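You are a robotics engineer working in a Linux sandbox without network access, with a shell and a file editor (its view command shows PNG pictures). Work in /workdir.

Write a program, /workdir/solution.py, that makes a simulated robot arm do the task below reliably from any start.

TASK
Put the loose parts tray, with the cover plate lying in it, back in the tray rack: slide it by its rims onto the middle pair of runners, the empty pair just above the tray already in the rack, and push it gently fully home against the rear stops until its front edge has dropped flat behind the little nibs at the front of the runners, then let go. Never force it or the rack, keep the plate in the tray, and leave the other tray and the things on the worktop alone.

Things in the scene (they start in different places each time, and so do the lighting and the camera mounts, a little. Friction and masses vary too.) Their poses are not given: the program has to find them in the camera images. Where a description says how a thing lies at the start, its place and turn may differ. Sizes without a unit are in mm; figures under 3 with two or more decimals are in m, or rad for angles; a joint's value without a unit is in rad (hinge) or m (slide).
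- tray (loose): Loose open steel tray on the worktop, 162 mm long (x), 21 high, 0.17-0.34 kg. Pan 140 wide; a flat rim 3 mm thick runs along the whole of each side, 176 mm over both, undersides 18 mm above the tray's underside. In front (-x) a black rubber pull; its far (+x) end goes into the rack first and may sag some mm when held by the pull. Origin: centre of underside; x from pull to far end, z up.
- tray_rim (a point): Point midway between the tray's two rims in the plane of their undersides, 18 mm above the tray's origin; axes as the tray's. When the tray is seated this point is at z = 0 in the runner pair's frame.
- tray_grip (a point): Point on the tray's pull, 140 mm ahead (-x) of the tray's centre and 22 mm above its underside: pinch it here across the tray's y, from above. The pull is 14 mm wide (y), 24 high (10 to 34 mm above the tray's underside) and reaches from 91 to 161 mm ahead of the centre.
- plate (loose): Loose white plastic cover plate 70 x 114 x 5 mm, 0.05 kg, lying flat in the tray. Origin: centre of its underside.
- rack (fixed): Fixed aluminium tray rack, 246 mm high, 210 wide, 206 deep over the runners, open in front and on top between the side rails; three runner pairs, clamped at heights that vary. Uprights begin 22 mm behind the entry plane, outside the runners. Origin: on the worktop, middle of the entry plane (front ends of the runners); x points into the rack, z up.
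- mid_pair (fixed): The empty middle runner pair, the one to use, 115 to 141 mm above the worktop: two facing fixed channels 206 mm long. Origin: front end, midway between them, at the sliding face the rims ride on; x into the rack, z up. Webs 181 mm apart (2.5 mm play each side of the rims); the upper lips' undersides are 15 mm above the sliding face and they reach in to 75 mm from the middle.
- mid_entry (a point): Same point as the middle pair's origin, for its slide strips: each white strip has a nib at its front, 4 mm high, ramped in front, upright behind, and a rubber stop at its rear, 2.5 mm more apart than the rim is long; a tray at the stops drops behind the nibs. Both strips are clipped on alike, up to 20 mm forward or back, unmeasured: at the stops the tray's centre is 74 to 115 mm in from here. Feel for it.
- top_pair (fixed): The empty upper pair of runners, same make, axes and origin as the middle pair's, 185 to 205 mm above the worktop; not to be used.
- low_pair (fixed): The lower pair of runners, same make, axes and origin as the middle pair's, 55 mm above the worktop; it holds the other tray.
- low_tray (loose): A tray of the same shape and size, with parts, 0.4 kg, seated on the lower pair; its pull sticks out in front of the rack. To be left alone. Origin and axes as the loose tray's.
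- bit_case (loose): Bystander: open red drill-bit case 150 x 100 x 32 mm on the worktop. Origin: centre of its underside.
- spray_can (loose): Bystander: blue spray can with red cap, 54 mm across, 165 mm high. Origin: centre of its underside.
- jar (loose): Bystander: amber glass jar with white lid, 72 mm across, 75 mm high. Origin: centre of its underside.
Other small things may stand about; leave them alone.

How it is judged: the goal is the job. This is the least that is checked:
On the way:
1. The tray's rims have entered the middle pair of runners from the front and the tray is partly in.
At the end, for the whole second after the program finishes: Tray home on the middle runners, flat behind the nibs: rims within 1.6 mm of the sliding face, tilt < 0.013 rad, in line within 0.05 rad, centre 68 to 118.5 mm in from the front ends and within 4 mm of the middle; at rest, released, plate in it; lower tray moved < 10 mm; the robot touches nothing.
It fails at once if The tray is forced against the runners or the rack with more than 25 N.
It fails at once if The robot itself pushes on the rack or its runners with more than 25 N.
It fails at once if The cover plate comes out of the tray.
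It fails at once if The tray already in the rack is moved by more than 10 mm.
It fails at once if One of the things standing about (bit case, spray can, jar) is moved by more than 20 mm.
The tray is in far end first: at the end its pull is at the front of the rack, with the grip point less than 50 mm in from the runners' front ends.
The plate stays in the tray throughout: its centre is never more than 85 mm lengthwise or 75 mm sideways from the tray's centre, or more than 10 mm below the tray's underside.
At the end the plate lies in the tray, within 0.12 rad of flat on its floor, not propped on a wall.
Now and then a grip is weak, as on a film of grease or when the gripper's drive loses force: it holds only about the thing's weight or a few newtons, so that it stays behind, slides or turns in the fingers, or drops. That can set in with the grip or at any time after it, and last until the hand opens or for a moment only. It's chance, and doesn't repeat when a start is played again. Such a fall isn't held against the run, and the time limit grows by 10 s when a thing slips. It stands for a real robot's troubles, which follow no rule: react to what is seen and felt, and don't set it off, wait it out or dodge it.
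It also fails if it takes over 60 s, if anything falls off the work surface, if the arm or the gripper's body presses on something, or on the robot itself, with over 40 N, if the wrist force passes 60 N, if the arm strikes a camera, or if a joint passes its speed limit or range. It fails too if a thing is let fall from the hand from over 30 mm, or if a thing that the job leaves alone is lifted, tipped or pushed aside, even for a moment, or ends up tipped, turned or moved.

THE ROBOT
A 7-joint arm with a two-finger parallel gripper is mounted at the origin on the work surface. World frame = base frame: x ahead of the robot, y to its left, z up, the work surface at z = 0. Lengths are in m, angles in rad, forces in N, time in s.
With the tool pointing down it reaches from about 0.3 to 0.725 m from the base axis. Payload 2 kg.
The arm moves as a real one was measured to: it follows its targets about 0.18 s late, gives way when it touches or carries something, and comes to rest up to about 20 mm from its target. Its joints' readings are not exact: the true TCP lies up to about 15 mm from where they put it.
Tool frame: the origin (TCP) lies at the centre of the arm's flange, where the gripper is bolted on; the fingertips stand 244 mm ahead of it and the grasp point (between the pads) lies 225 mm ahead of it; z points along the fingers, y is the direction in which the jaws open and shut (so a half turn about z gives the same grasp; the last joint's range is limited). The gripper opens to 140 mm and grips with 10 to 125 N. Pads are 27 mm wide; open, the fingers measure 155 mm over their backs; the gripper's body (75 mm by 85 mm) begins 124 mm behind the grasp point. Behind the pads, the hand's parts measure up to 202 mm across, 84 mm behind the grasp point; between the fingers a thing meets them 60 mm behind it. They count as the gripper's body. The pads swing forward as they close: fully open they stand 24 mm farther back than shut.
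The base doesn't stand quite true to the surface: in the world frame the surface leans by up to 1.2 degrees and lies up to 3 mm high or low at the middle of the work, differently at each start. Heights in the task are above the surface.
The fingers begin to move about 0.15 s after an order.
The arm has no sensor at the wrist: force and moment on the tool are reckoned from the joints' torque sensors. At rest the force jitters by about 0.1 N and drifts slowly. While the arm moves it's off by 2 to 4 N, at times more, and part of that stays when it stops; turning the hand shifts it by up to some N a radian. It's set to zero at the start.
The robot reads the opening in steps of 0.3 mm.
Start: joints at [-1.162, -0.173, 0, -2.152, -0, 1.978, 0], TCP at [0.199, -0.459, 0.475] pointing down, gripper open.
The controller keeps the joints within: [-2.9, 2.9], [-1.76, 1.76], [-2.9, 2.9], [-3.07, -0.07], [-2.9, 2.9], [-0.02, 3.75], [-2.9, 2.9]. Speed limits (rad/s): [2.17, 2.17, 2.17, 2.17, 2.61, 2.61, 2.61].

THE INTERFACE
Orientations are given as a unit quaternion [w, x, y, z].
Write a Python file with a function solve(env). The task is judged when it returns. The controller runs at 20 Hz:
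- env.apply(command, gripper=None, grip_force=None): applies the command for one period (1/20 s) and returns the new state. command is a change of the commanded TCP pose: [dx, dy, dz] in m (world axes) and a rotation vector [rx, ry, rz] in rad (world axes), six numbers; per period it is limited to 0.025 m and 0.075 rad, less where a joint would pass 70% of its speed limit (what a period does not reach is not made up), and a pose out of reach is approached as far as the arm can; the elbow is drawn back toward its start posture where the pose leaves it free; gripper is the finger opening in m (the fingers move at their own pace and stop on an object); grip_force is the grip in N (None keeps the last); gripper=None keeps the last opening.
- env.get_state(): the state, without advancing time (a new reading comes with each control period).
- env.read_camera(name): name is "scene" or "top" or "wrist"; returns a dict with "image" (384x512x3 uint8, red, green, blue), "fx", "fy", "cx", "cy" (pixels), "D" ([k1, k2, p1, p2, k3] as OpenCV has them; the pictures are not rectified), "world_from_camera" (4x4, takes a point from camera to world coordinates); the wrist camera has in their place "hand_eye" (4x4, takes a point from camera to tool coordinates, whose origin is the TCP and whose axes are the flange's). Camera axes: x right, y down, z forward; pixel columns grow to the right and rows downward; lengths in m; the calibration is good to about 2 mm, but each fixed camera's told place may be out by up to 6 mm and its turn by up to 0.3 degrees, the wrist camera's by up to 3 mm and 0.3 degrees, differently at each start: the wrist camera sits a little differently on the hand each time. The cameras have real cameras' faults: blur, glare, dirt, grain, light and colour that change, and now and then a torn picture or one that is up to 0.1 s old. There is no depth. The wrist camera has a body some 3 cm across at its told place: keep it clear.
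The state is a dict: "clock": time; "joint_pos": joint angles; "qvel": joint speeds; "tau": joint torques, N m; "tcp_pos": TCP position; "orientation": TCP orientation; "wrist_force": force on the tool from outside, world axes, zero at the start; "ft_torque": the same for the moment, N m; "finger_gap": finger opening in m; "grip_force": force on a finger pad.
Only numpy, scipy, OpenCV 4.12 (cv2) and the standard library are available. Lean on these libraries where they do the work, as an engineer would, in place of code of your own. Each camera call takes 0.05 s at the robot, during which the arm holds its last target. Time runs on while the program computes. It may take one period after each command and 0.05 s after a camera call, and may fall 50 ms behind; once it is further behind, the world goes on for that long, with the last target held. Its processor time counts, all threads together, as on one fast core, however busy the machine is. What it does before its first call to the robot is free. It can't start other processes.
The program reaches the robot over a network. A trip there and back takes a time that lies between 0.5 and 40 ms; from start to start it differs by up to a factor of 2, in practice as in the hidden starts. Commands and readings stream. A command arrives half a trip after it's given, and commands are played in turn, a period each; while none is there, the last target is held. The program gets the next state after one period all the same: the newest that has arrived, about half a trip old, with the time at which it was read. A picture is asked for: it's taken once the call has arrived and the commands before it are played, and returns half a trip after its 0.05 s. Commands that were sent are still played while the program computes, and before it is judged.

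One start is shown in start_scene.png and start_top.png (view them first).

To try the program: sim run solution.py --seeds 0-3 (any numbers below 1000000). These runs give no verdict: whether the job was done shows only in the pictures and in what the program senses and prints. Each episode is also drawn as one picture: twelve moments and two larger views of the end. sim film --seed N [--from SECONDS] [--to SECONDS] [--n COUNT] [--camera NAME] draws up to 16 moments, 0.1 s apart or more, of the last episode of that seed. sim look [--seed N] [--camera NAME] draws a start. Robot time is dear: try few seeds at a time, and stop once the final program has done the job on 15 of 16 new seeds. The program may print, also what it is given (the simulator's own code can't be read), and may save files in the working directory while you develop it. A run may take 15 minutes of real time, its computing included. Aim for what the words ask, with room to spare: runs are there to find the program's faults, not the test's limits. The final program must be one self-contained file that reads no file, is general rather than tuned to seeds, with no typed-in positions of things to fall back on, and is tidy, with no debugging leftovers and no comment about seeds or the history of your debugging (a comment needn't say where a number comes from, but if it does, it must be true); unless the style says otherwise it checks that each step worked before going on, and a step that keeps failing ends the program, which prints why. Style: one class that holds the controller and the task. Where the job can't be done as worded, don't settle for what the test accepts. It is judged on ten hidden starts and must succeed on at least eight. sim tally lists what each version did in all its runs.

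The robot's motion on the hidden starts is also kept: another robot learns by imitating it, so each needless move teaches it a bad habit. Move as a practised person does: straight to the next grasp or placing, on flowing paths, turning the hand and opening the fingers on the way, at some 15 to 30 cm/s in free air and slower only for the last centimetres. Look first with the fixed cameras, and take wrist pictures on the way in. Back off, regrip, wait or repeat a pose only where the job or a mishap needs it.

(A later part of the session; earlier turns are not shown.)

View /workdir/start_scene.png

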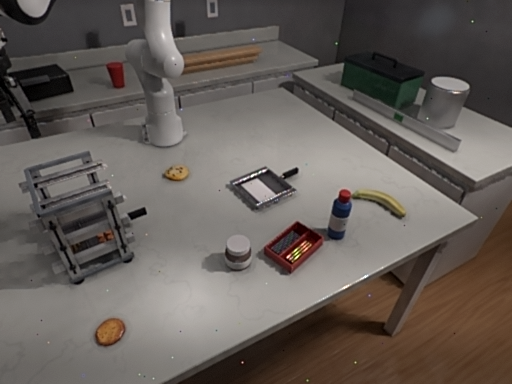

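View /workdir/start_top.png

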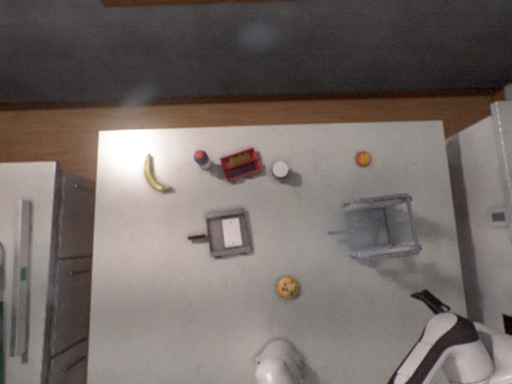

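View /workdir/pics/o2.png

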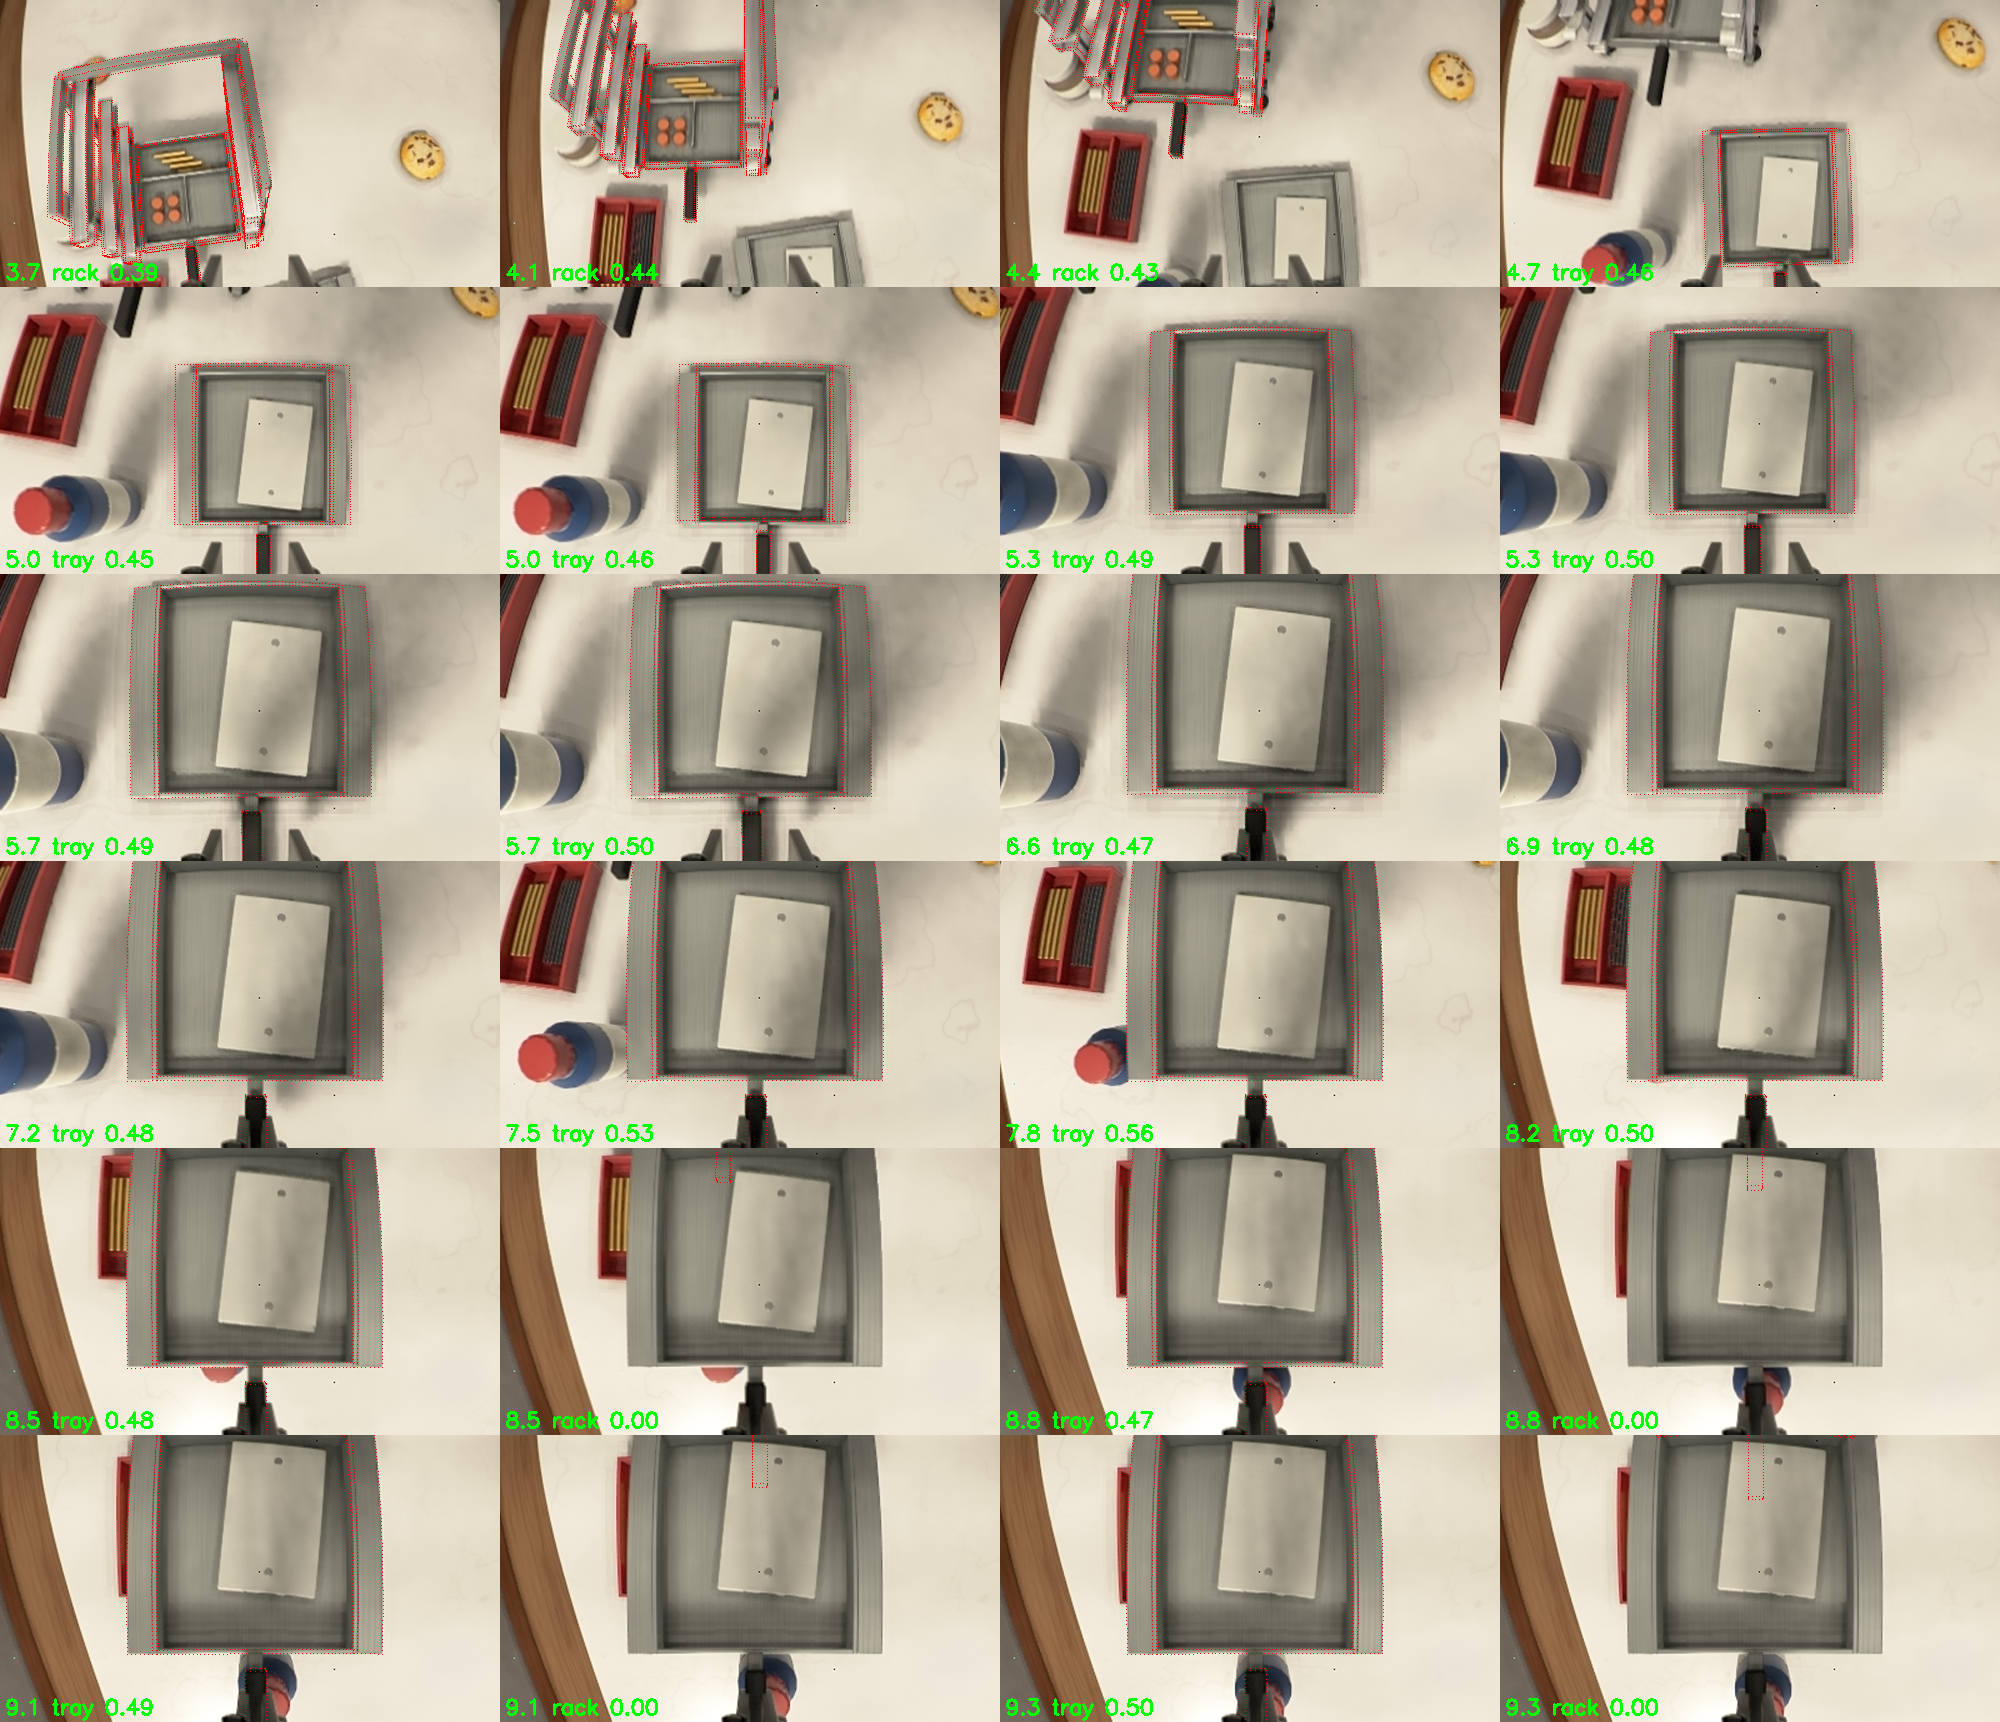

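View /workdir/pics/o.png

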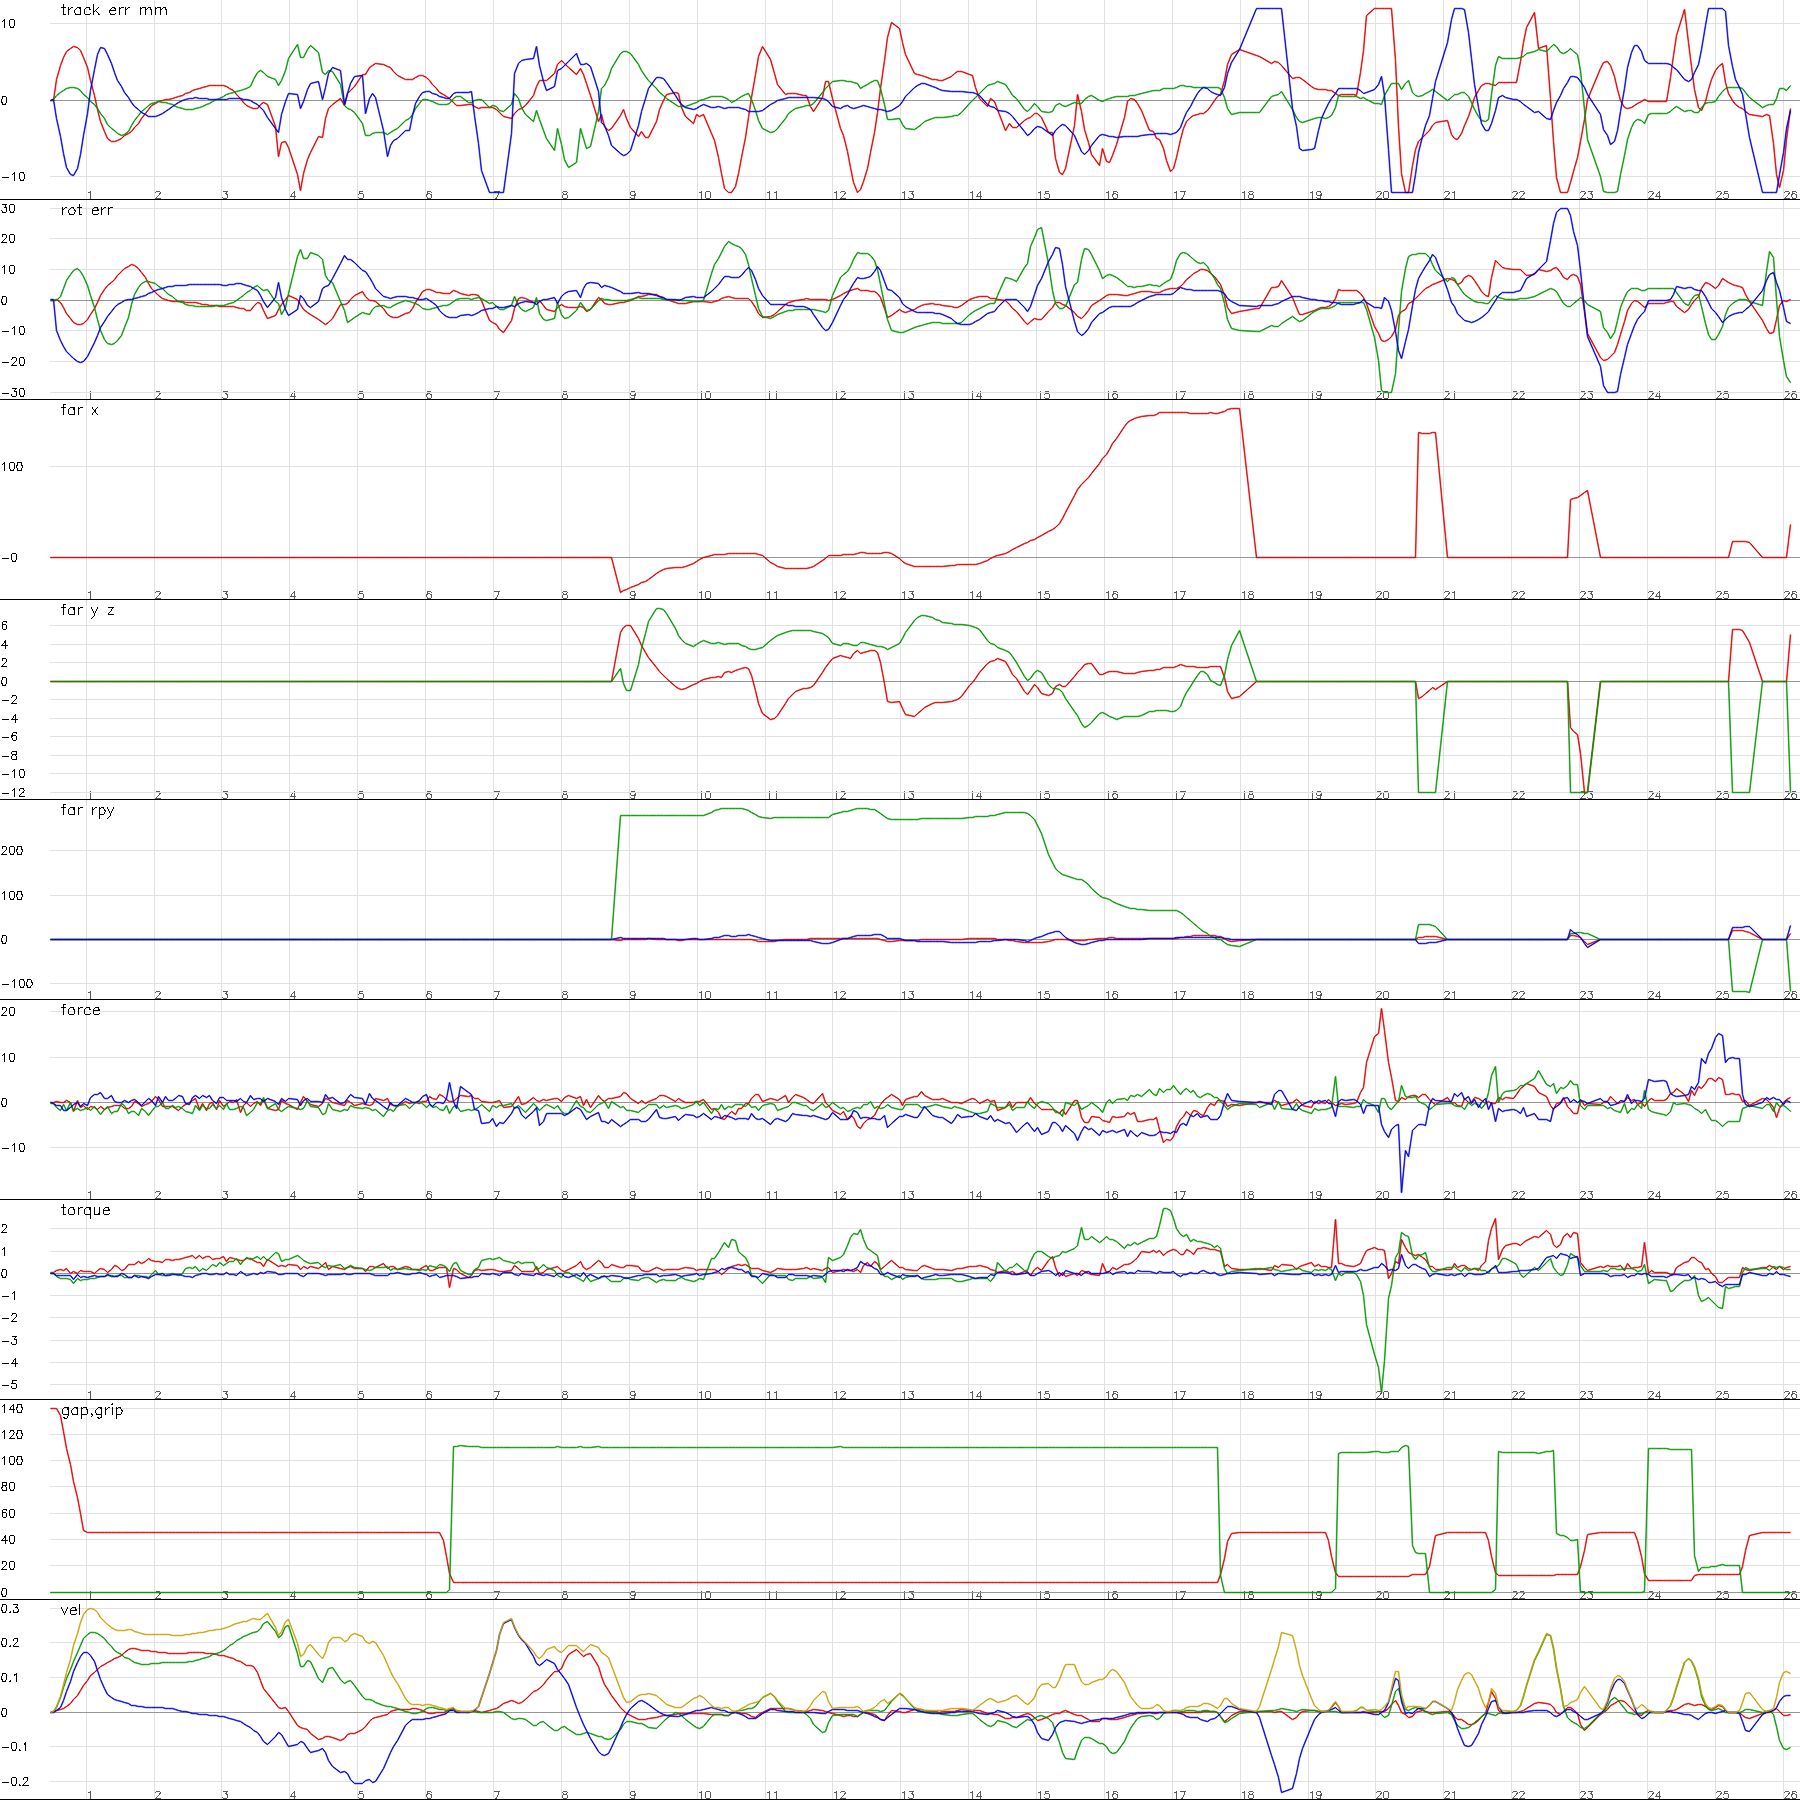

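```bash
cd /workdir && cat > dev/home.py <<'E'
import sys; sys.path[:0]=['dev','.']
from show import *
R,M_=MODELS['rack'],MODELS['tray']; IM=[]
for n in map(int,sys.argv[1:]):
    D=load(n); F=[f for f in D['fits'] if f['phase']=='check_home']
    for f in F[:1]:
        v=view_of(D,f); R.slides=[g for g in D['fits'] if g['name']=='rack' and g['t']<f['t']][-1]['slides']; R.trusted[:]=1; rack=f['blocker']
        def rep(rk,T):
            s=inv(rk@pose(z=R.slides[0]))@T; return np.r_[place(s,[0,0,.018]),place(s,[-.12,0,.018])[2],coordinates(s)[4]]*1e3
        t=fit(v,M_,f['guess'],2*CREEP+SEARCH_MARGIN/4,(R,rack),wide=False); t2=fit(v,M_,f['guess'],SLIP+SEARCH_MARGIN,(R,rack))
        r=fit(v,R,rack,2*SEARCH_MARGIN,(M_,t.pose))
        print(n,'left',rep(rack,f['guess'])[2:],'| tray %.2f'%t.match,rep(rack,t.pose)[2:],'| rack %.2f'%r.match,rep(r.pose,t.pose),'| wide %.2f'%t2.match,rep(r.pose,t2.pose)[2:])
        IM.append(cv2.resize(D['pics'][f['pic']]['image'][:260,56:456],None,fx=1.6,fy=1.6,interpolation=cv2.INTER_CUBIC))
IM+=[IM[0]*0]*(-len(IM)%3); cv2.imwrite('pics/o2.png',np.vstack([np.hstack(IM[i:i+3]) for i in range(0,len(IM),3)])[...,::-1])
E
python3 dev/home.py 1 2 3 6 7 8 9 11 13 14 15 16
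```

View /workdir/pics/o2.png

```text
1 left [-237.1 -239.7  -21.5] | tray 0.11 [-237.1 -239.7  -21.4] | rack 0.12 [-115.7   -3.7 -238.3 -240.8  -21. ] | wide 0.19 [-237.5 -239.9  -20.4]
2 left [-220.2 -218.    18.7] | tray 0.24 [-219.9 -217.7   18. ] | rack 0.10 [-118.7   -0.7 -222.  -219.5   20.6] | wide 0.24 [-219.8 -218.5   10.2]
3 left [-209.2 -205.9   27.8] | tray 0.14 [-208.8 -205.5   26.8] | rack 0.12 [ -90.     3.7 -209.5 -206.4   26. ] | wide 0.18 [-215.3 -209.1   51.4]
6 left [-0.3 -0.4 -0.7] | tray 0.45 [-1.1 -1.2 -1.2] | rack 0.50 [112.7   1.    0.4   1.7  11.3] | wide 0.50 [0.4 0.5 1.1]
7 left [-1.4 -1.7 -2.3] | tray 0.33 [-2.7 -2.8 -1.3] | rack 0.47 [94.3 -0.7 -0.8 -0.6  2.2] | wide 0.38 [-1.4 -2.1 -5.5]
8 left [-1.1 -1.3 -1.3] | tray 0.50 [-1.4 -1.5 -1.1] | rack 0.51 [110.8   0.2   0.2   0.8   5.3] | wide 0.53 [ 0.3 -0.4 -6. ]
9 left [-1.2 -1.6 -2.9] | tray 0.44 [-1.4 -1.8 -3.5] | rack 0.48 [85.7 -0.5 -1.  -0.9  1. ] | wide 0.47 [-0.9 -2.1 -9.8]
11 left [-4.4 -2.2 18.2] | tray 0.46 [-3.4 -1.8 13.6] | rack 0.46 [80.8  0.2 -1.7  0.4 17.5] | wide 0.58 [-2.1 -2.9 -6.6]
13 left [-0.4 -1.1 -6.2] | tray 0.50 [-2.  -2.5 -4.2] | rack 0.50 [90.7 -0.5 -0.5 -0.9 -2.8] | wide 0.54 [-1.2 -1.7 -3.8]
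14 left [-0.8 -1.3 -4.1] | tray 0.45 [-2.  -2.4 -3.8] | rack 0.45 [87.2 -0.1 -0.2 -0.8 -4.7] | wide 0.49 [-1.2 -1.6 -3.6]
15 left [-0.5  0.   4.4] | tray 0.40 [-1.8 -0.9  7.8] | rack 0.49 [108.9  -0.9  -0.    1.1   9.1] | wide 0.48 [-0.5 -0.8 -2.7]
16 left [ 1.6  3.1 12.2] | tray 0.41 [ 1.4  2.9 12.2] | rack 0.45 [75.  -1.9  2.6  5.1 20.4] | wide 0.42 [-1.5  0.1 13. ]
```

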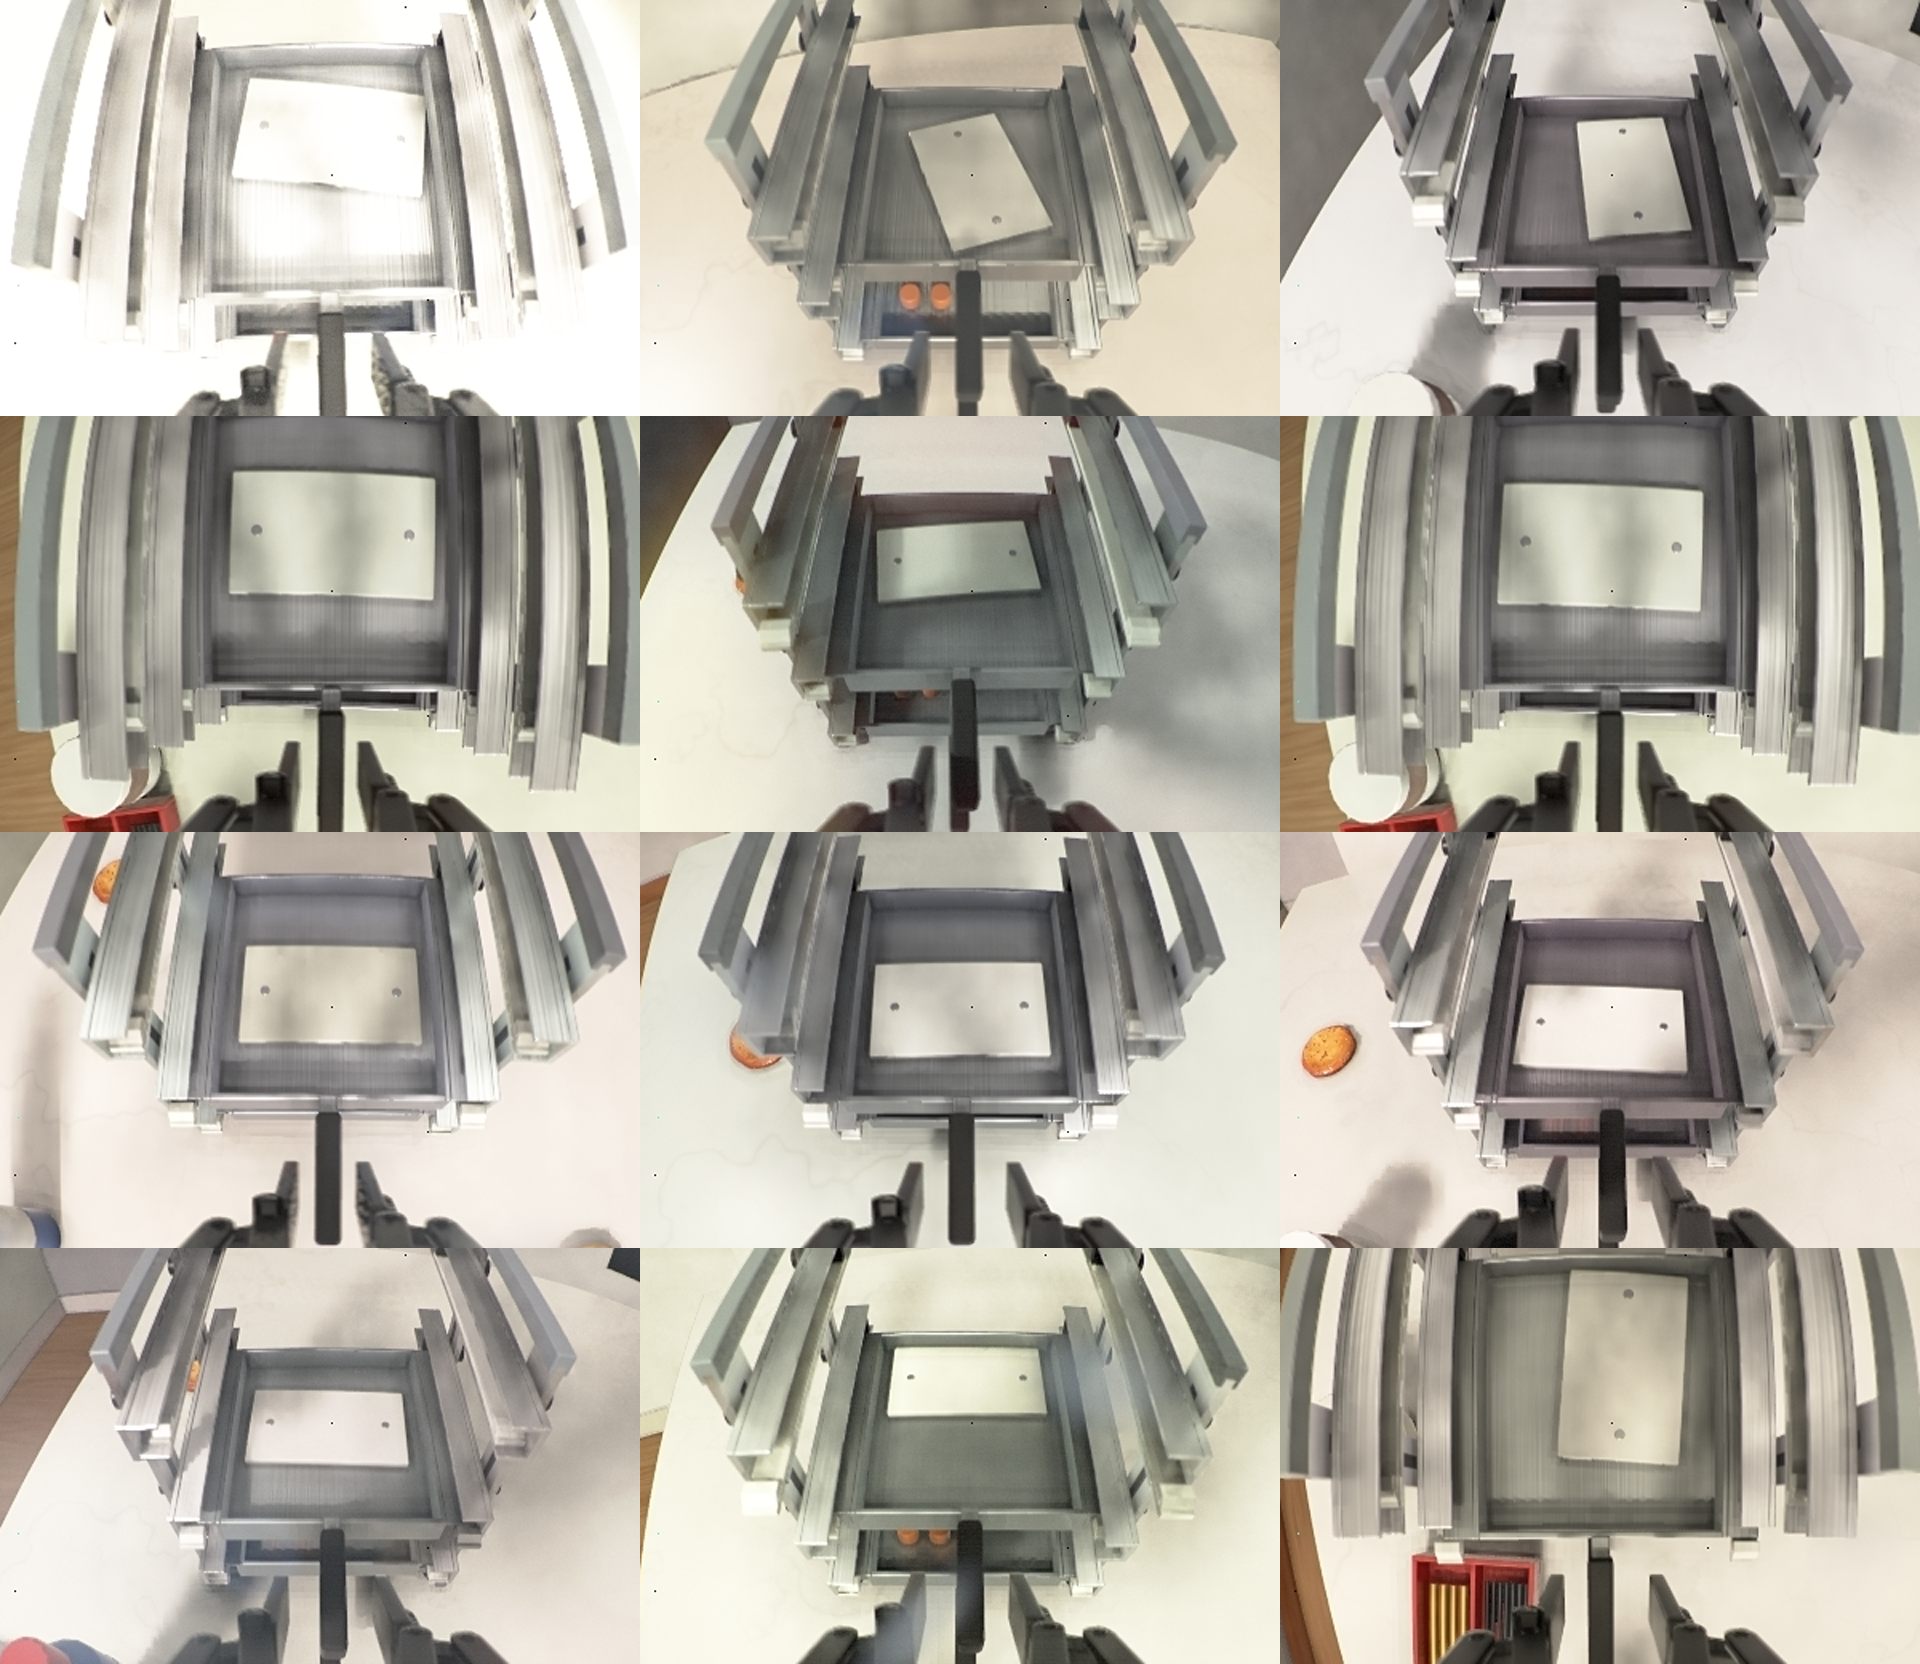

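```bash
cd /workdir && cat > /tmp/e.py <<'E'
import sys; sys.path.insert(0,'dev'); import ed; from ed import *
between("    def check_home(self):","    # ------------------------------------------------------------ after a mishap",'''    def check_home(self):
        """See, against the rack in the same picture, that the tray lies far enough in and down off the nibs."""
        report = "it is not seen in the rack"
        for _ in range(3):
            view, models = self.wrist_view(), self.models
            tray = fit(view, models["tray"], self.poses["tray"], SLIP + SEARCH_MARGIN, self.rack_in_way())
            rack = fit(view, models["rack"], self.poses["rack"], 2 * SEARCH_MARGIN, (models["tray"], tray.pose))
            if min(tray.match, rack.match) > GOOD_MATCH:
                seen = inv(rack.pose @ pose(z=models["rack"].slides[0])) @ tray.pose
                (centre, side, _), (_, _, rise) = 1000 * place(seen, [[0, 0, 0.018], [-0.12, 0, 0.018]])
                report = f"centre {centre:.1f} mm in and {side:.1f} mm aside, pull {rise:.1f} mm above its seated height"
                if centre > 69 and rise < 1.6:
                    return report
            self.step()
        raise Mishap(f"the tray is not home: {report}")

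''')
between("""        view = self.wrist_view()
        guess = view.pose @ inv(self.hand_eye) @ self.held
        found = fit(view, self.models["tray"], guess, self.held_doubt, self.rack""","    def rack_in_way",'''        for _ in range(3):
            view = self.wrist_view()
            guess = view.pose @ inv(self.hand_eye) @ self.held
            found = fit(view, self.models["tray"], guess, self.held_doubt, self.rack_in_way())
            if found.match > GOOD_MATCH:
                correction, self.held_doubt, _ = fuse(self.held_doubt, np.eye(6), FIT_NOISE, found)
                self.hold = self.held = self.held @ moved(np.eye(4), correction)
                self.held_match = found.match
                return
        self.held = None
        raise Mishap("the tray is not seen in the fingers")

''')
rep("""        if self.worktop is not None:
            for forward""","""        if self.worktop is not None and (inv(self.entry) @ lost @ FAR_END)[0, 3] < 0.06:
            for forward""")
rep("""            lower_tray = self.poses["rack"] @ pose(0.094, 0, 0.037)
            fits = [f for f in (fit(view, model, T, doubt, blocker) for T in guesses)
                    if np.linalg.norm((f.pose - lower_tray)[:3, 3]) > 0.035]
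            found = max(fits, key=lambda f: f.match, default=None)
""","""            fits = [fit(view, model, T, doubt, blocker) for T in guesses]
            found = max((f for f in fits if not self.low_in_rack(f.pose)), key=lambda f: f.match, default=None)
""")
rep("""    def find_tray_again(""","""    def low_in_rack(self, tray):
        \"\"\"Whether a pose lies in the rack below the middle runners, where only the other tray can be.\"\"\"
        x, y, z = (inv(self.entry) @ tray)[:3, 3]
        return x > -0.05 and abs(y) < 0.15 and z < -0.05

    def find_tray_again(""")
rep("""    pitch = max(0.03 * share, min(tilt, (0.0105 - height) / max(depth, 1e-3)))
""","""    headroom = np.interp(depth, [0.07, 0.14], [0.0105, 0.006])
    pitch = max(0.03 * share, min(tilt, (headroom - height) / max(depth, 1e-3)))
""")
save()
s=open('dev/run.py').read()
s=s.replace("""            return env.apply(c,gripper=gripper,grip_force=grip_force)
""","""            st=env.apply(c,gripper=gripper,grip_force=grip_force); return s.spoof(st)
        def spoof(s,st):
            f=me.get('fault')
            if f and f.get('grease') and s.t0 is not None and not f.get('done'): st=dict(st,grip_force=109.)
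            return st
""").replace("return env.get_state()","return s.spoof(env.get_state())")
s=s.replace("""            me['phase']=n; EV""","""            if n=='let_down' and CFG.get('short') and not me.get('sh'):
                me['sh']=1; d=a[0]
                for _ in range(22): d-=.001; s.step(s.hand_at(d))
                a=(d,)+a[1:]
            me['phase']=n; EV""")
s=s.replace("def solve(env):\n","CFGS=CFG if isinstance(CFG,list) else None\ndef solve(env):\n")
open('dev/run.py','w').write(s)
E
python3 /tmp/e.py; echo "{'short':1}" > dev/cfg.txt; sim run dev/run.py --seeds 0,179
```

```text
seed 0: ran (19.99 s, 0.17 s of it while the program computed)
  peaks (forces smoothed over 0.04 s; joint_speed as a share of its limit): {'wrist_N': 8.18, 'joint_speed': 0.33}
  printed:
    blocked at the entry, -137 mm to the side
    blocked at the entry, -35 mm to the side
    blocked at the entry, -149 mm to the side
    blocked at the entry, -86 mm to the side
    blocked at the entry, -61 mm to the side
    stopped: the tray does not go into the runners
    survey@0.0 reach_for_pull@0.4 close_fingers@5.7 carry@6.2 enter@8.0 end@18.7
    lean 24.0 entry -0.045 0 0.0 can [-0.1    0.329  0.   ] slides [0.136  0.2002 0.0929] {'rack': 34, 'tray': 3}
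    log 18 476479
seed 179: ran (21.22 s, 0.18 s of it while the program computed)
  peaks (forces smoothed over 0.04 s; joint_speed as a share of its limit): {'wrist_N': 9.98, 'joint_speed': 0.4}
  printed:
    blocked at the entry, 117 mm to the side
    blocked at the entry, 105 mm to the side
    tray home: centre 76.2 mm in and -2.2 mm aside, pull -2.0 mm above its seated height
    survey@0.0 reach_for_pull@0.4 close_fingers@6.0 carry@6.5 enter@8.8 slide_home@14.5 let_down@18.0 open_fingers@18.6 check_home@19.0 end@19.9
    lean 8.0 entry -0.033 0.28 -0.0 can [-0.239 -0.009  0.   ] slides [0.127  0.2042 0.0967] {'rack': 5, 'tray': 4}
    log 17 510580
seed 0 drawn, picture: /workdir/pics/film_32_0.png
seed 179 drawn, picture: /workdir/pics/film_32_179.png
2 run
```

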